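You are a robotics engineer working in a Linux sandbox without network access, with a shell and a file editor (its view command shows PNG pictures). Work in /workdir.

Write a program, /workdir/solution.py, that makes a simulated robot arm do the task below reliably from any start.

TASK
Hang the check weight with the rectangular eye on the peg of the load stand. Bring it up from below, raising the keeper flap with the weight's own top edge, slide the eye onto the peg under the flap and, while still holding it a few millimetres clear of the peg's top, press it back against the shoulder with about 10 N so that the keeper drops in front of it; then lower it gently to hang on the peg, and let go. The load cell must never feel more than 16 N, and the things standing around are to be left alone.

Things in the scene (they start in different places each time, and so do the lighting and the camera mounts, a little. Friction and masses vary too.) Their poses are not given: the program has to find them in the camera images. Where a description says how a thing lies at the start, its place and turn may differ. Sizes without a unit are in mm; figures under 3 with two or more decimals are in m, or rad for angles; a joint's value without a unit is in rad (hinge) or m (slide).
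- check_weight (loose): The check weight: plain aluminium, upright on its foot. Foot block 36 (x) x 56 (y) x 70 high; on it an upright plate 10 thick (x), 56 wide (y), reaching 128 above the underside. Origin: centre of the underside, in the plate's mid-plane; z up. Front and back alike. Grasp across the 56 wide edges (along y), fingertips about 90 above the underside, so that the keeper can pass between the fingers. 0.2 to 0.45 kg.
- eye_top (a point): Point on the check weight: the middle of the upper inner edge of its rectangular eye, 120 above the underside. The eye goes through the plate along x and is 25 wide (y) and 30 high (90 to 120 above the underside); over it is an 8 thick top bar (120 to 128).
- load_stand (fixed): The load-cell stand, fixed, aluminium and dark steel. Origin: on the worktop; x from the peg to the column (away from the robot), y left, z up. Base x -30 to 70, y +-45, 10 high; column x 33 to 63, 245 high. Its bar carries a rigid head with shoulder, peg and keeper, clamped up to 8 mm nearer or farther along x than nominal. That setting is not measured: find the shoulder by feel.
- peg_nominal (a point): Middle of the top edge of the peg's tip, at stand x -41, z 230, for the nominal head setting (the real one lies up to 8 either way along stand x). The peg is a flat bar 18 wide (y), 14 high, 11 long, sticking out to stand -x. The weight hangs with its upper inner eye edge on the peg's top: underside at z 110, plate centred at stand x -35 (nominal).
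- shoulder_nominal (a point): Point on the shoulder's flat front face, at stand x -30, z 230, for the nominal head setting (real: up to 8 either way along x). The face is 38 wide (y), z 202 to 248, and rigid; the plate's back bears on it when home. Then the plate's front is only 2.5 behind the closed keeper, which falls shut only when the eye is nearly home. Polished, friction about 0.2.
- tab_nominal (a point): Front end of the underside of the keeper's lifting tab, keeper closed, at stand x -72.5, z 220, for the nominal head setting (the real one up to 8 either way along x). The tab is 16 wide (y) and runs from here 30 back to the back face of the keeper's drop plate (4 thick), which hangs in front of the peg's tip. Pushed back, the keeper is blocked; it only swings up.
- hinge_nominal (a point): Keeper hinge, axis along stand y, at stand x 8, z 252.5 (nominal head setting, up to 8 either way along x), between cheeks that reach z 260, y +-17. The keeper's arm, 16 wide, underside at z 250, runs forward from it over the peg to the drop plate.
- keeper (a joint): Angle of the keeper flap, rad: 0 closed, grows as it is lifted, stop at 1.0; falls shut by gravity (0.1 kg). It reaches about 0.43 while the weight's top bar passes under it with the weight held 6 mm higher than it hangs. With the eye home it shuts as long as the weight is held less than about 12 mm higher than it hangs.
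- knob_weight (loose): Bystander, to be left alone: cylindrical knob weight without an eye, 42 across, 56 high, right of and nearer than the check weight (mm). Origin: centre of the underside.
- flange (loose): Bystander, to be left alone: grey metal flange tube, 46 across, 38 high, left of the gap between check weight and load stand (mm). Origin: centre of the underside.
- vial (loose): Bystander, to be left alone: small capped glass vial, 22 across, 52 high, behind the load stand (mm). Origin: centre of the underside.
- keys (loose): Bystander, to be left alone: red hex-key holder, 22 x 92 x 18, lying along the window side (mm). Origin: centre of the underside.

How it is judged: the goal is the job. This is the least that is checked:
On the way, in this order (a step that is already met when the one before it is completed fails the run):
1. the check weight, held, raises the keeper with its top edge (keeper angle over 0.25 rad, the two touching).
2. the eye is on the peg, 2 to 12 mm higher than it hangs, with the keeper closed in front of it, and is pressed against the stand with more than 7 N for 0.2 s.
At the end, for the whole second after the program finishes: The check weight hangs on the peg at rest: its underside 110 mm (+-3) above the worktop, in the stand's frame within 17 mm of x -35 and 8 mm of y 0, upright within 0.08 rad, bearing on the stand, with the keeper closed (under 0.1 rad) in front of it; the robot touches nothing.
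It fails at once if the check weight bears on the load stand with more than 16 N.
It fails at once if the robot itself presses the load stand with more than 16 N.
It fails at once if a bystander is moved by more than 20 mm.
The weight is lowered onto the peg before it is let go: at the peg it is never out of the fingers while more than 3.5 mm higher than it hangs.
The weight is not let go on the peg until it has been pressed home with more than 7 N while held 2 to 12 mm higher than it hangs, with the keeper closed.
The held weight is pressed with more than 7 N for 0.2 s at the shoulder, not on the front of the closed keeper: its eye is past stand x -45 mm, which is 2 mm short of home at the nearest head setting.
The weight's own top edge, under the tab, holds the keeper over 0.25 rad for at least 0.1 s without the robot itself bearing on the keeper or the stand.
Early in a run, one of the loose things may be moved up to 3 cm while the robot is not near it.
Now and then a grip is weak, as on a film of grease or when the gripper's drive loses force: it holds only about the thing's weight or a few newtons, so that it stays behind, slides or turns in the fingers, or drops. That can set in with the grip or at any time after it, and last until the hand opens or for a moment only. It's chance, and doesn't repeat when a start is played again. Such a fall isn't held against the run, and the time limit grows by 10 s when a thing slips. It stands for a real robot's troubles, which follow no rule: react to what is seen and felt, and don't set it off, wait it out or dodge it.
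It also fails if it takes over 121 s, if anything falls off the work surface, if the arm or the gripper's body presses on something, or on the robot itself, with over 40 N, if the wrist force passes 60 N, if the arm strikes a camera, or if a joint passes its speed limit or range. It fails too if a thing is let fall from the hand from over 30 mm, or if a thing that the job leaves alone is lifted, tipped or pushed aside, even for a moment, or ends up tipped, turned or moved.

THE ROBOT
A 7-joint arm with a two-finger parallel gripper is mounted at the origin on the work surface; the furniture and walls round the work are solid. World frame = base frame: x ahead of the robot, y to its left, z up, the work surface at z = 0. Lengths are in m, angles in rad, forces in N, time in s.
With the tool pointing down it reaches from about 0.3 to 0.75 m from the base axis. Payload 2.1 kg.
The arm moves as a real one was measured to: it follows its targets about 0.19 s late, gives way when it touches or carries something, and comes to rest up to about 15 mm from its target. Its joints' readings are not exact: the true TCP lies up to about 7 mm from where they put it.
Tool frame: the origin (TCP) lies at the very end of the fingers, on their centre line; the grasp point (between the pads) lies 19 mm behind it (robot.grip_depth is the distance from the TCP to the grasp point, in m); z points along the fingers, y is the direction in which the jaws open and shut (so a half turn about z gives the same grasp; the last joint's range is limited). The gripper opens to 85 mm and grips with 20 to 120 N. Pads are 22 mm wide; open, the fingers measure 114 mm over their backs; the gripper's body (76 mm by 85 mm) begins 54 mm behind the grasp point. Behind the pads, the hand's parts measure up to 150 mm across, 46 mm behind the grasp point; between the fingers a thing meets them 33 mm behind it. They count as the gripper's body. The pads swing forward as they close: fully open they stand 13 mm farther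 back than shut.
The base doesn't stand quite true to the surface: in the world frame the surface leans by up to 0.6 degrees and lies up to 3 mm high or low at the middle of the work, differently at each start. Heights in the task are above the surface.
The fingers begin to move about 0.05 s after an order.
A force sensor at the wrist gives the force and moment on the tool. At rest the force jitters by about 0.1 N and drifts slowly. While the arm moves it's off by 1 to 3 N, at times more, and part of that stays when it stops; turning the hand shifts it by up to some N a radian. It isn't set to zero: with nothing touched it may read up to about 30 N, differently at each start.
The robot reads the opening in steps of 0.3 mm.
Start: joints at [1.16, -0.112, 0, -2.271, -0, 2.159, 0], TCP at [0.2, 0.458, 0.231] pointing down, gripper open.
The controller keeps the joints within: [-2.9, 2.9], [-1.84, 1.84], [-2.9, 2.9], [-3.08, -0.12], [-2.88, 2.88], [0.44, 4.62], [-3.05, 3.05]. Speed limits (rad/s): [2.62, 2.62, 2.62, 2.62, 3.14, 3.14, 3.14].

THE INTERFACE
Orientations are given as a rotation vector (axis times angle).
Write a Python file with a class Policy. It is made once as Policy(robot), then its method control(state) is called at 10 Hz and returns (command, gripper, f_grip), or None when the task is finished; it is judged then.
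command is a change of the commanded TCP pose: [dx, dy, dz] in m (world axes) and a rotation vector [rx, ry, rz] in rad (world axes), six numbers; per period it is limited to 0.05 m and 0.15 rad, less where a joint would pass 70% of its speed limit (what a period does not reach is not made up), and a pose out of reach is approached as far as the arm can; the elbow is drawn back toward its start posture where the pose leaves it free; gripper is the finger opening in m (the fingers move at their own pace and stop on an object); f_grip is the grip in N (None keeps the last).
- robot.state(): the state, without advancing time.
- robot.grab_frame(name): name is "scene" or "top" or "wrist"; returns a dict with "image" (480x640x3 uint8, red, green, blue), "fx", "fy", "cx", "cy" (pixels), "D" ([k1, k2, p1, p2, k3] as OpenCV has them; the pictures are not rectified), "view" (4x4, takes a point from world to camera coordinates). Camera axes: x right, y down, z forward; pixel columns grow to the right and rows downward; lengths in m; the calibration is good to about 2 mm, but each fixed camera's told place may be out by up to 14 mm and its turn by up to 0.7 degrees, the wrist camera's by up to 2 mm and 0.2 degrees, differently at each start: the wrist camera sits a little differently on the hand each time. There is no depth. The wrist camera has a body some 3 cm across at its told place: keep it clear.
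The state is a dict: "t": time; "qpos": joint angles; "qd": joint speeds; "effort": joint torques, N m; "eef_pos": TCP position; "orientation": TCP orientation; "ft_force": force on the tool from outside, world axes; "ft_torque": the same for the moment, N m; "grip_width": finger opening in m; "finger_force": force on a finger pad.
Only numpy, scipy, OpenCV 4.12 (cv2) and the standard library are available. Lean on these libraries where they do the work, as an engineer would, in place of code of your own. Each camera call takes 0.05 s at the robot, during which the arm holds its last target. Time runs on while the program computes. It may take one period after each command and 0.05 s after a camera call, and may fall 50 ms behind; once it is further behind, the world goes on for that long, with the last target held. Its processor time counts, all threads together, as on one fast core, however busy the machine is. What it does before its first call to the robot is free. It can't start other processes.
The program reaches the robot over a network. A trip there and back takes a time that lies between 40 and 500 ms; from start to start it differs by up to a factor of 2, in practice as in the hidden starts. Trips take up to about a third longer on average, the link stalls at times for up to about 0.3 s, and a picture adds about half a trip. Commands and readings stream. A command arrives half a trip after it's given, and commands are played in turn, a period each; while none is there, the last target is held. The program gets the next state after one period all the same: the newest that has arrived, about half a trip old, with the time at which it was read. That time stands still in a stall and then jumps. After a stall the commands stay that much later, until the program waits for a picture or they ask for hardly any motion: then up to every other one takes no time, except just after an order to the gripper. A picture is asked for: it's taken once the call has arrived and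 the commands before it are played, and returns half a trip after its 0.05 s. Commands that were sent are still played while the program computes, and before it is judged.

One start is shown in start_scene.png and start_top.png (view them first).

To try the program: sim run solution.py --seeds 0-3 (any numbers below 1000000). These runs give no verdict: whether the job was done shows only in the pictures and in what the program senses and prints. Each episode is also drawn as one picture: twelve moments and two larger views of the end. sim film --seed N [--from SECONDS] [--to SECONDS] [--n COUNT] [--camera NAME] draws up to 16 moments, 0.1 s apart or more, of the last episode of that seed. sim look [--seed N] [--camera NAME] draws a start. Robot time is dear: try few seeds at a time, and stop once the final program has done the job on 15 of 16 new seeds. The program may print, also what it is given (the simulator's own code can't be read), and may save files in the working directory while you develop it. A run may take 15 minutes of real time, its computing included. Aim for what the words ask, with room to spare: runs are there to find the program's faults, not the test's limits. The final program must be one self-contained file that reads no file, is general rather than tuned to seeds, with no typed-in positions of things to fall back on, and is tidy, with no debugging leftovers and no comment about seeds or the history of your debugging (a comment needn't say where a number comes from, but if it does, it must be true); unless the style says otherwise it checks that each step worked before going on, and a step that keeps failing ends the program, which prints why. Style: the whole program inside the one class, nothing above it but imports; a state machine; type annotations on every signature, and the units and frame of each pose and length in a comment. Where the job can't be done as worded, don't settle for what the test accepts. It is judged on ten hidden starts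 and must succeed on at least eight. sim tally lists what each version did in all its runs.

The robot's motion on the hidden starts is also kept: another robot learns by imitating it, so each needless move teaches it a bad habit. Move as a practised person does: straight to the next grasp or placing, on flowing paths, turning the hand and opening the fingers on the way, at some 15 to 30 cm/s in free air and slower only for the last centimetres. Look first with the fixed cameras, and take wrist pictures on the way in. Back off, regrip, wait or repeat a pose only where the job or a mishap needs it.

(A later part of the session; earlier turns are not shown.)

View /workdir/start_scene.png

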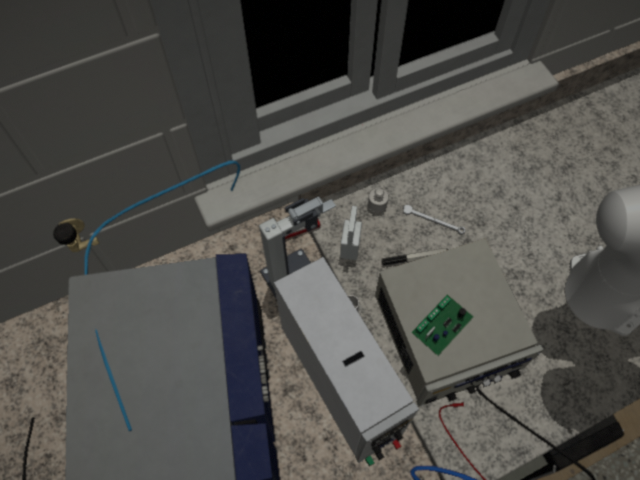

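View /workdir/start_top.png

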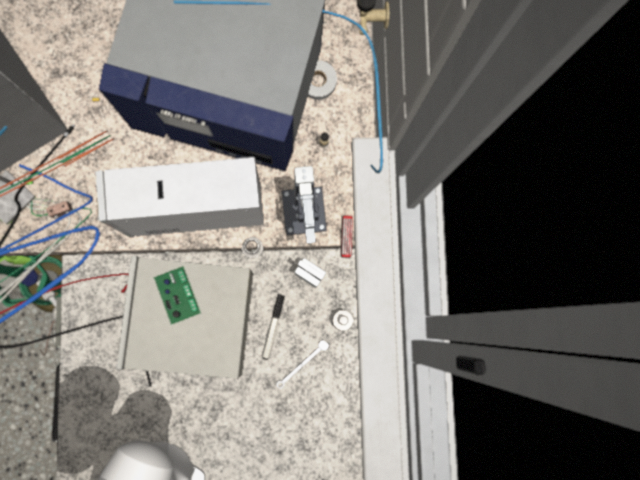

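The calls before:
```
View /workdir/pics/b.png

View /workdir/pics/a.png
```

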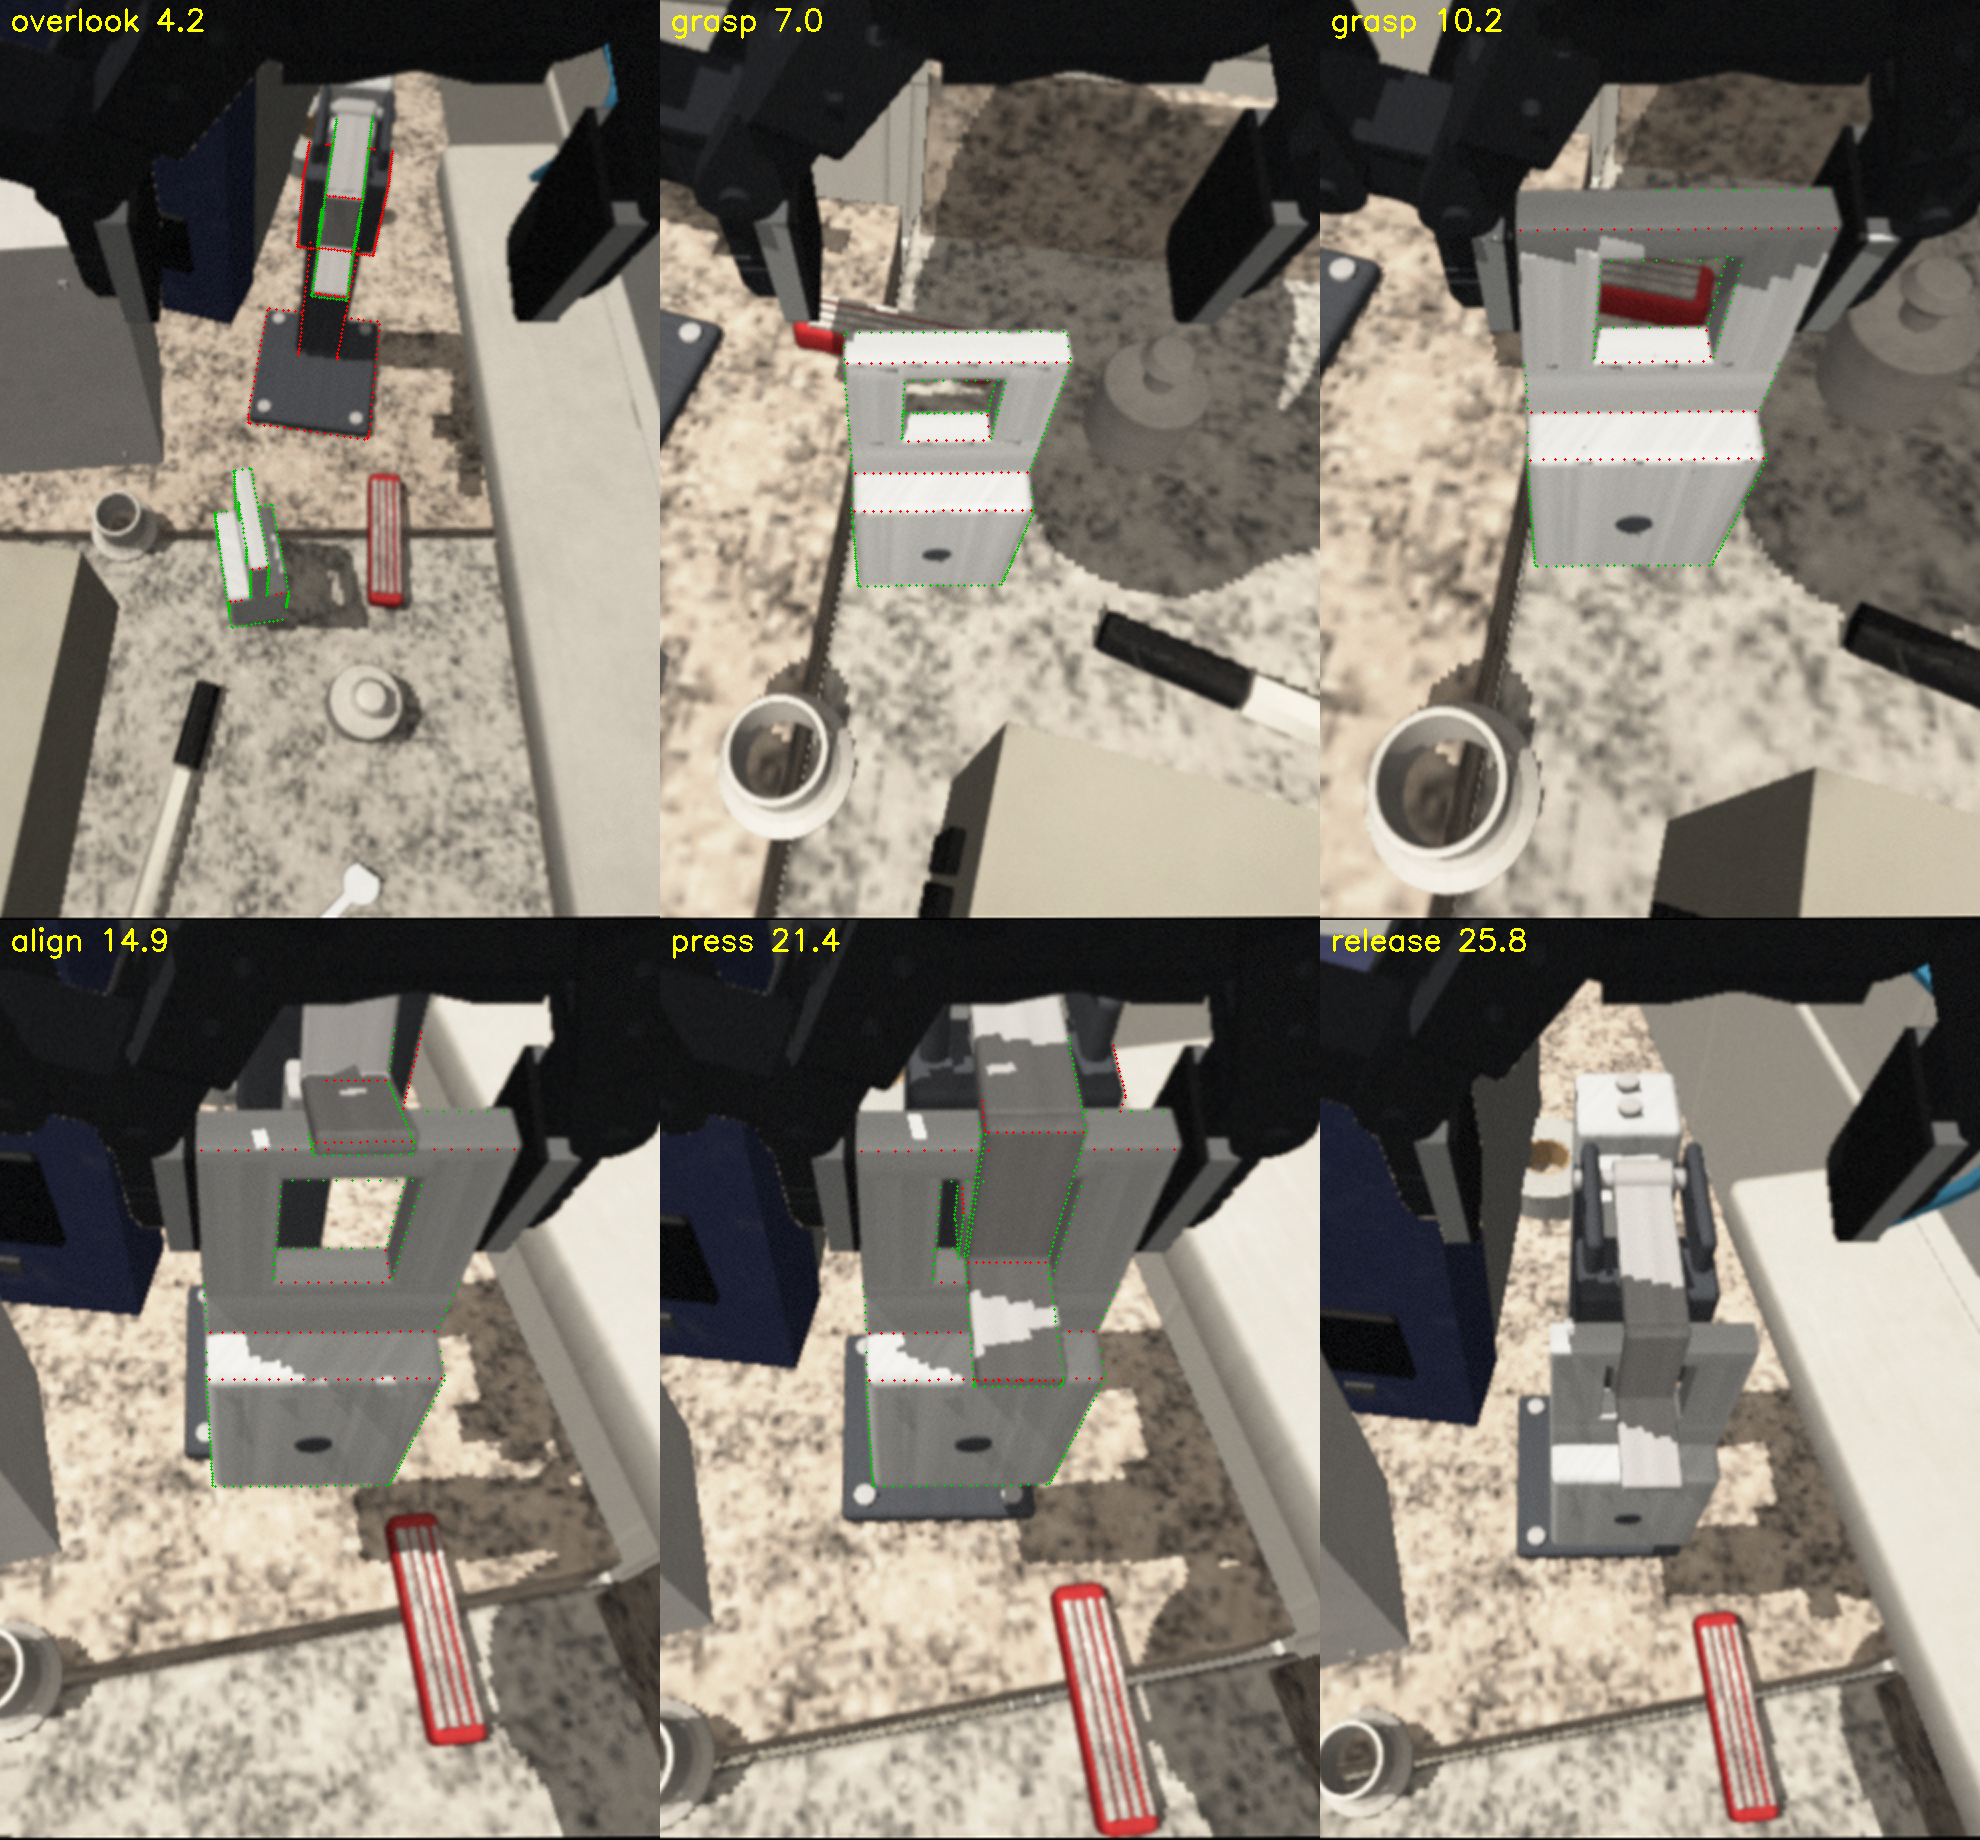

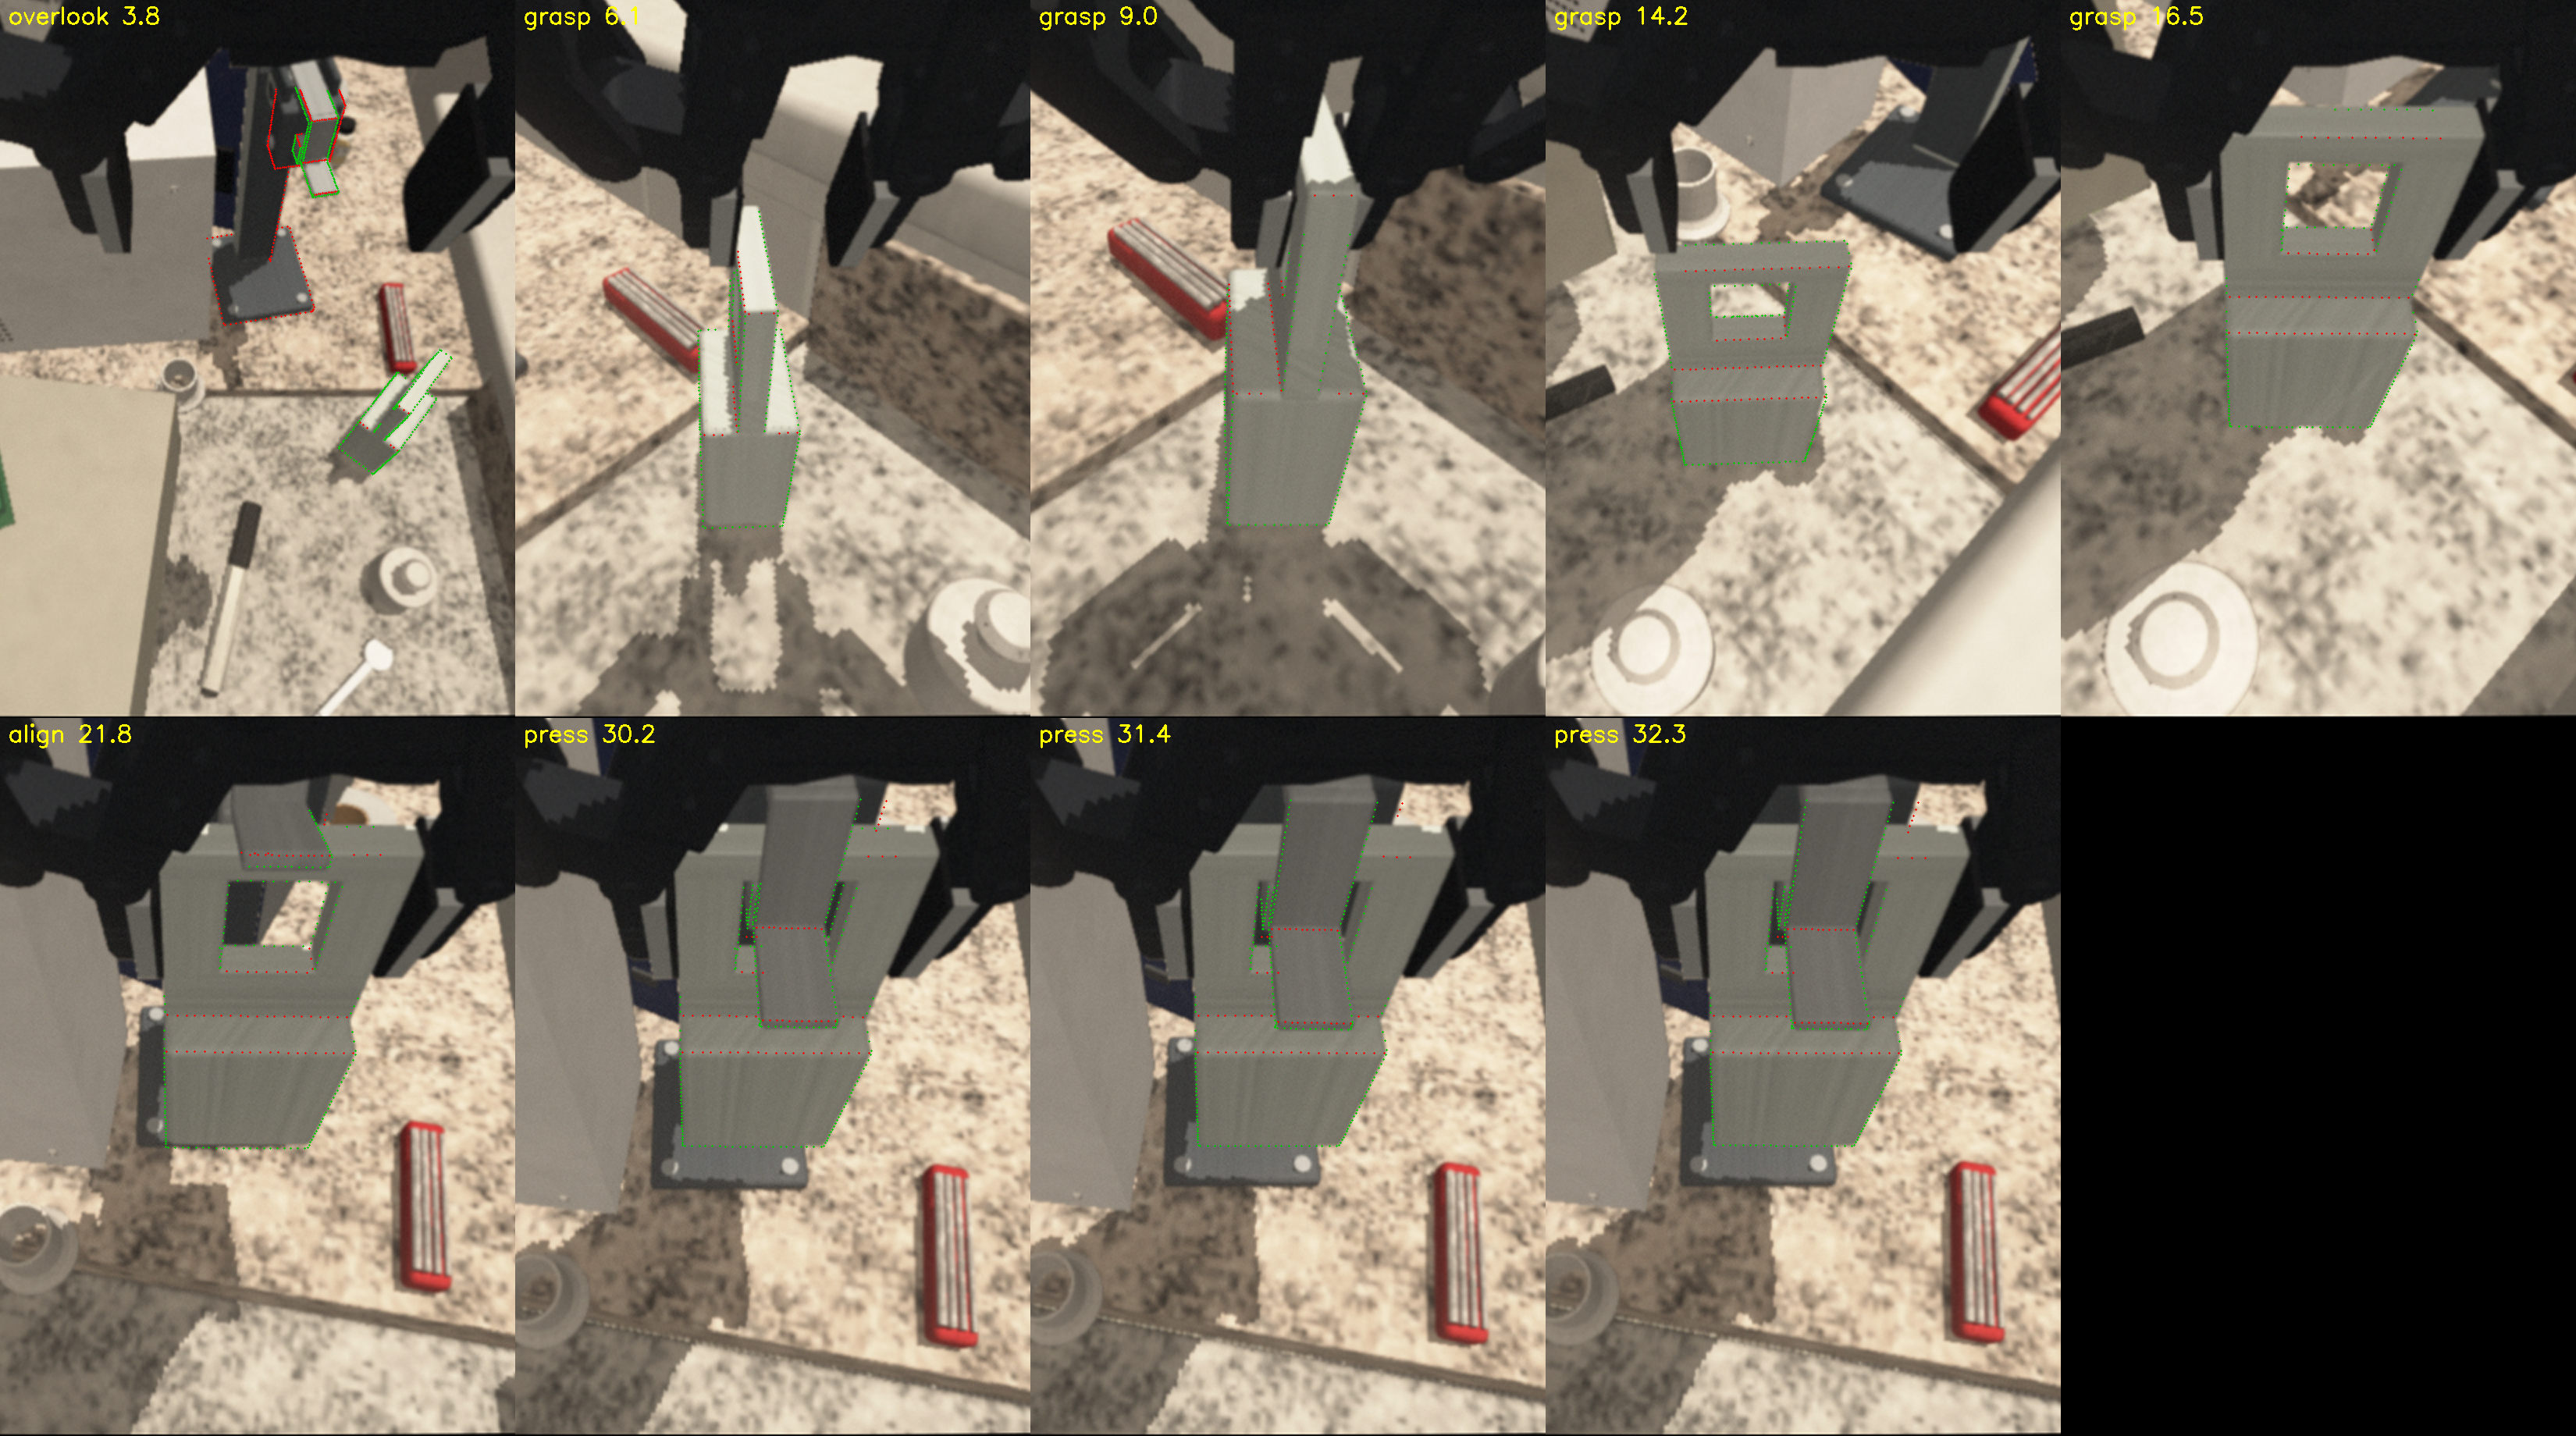

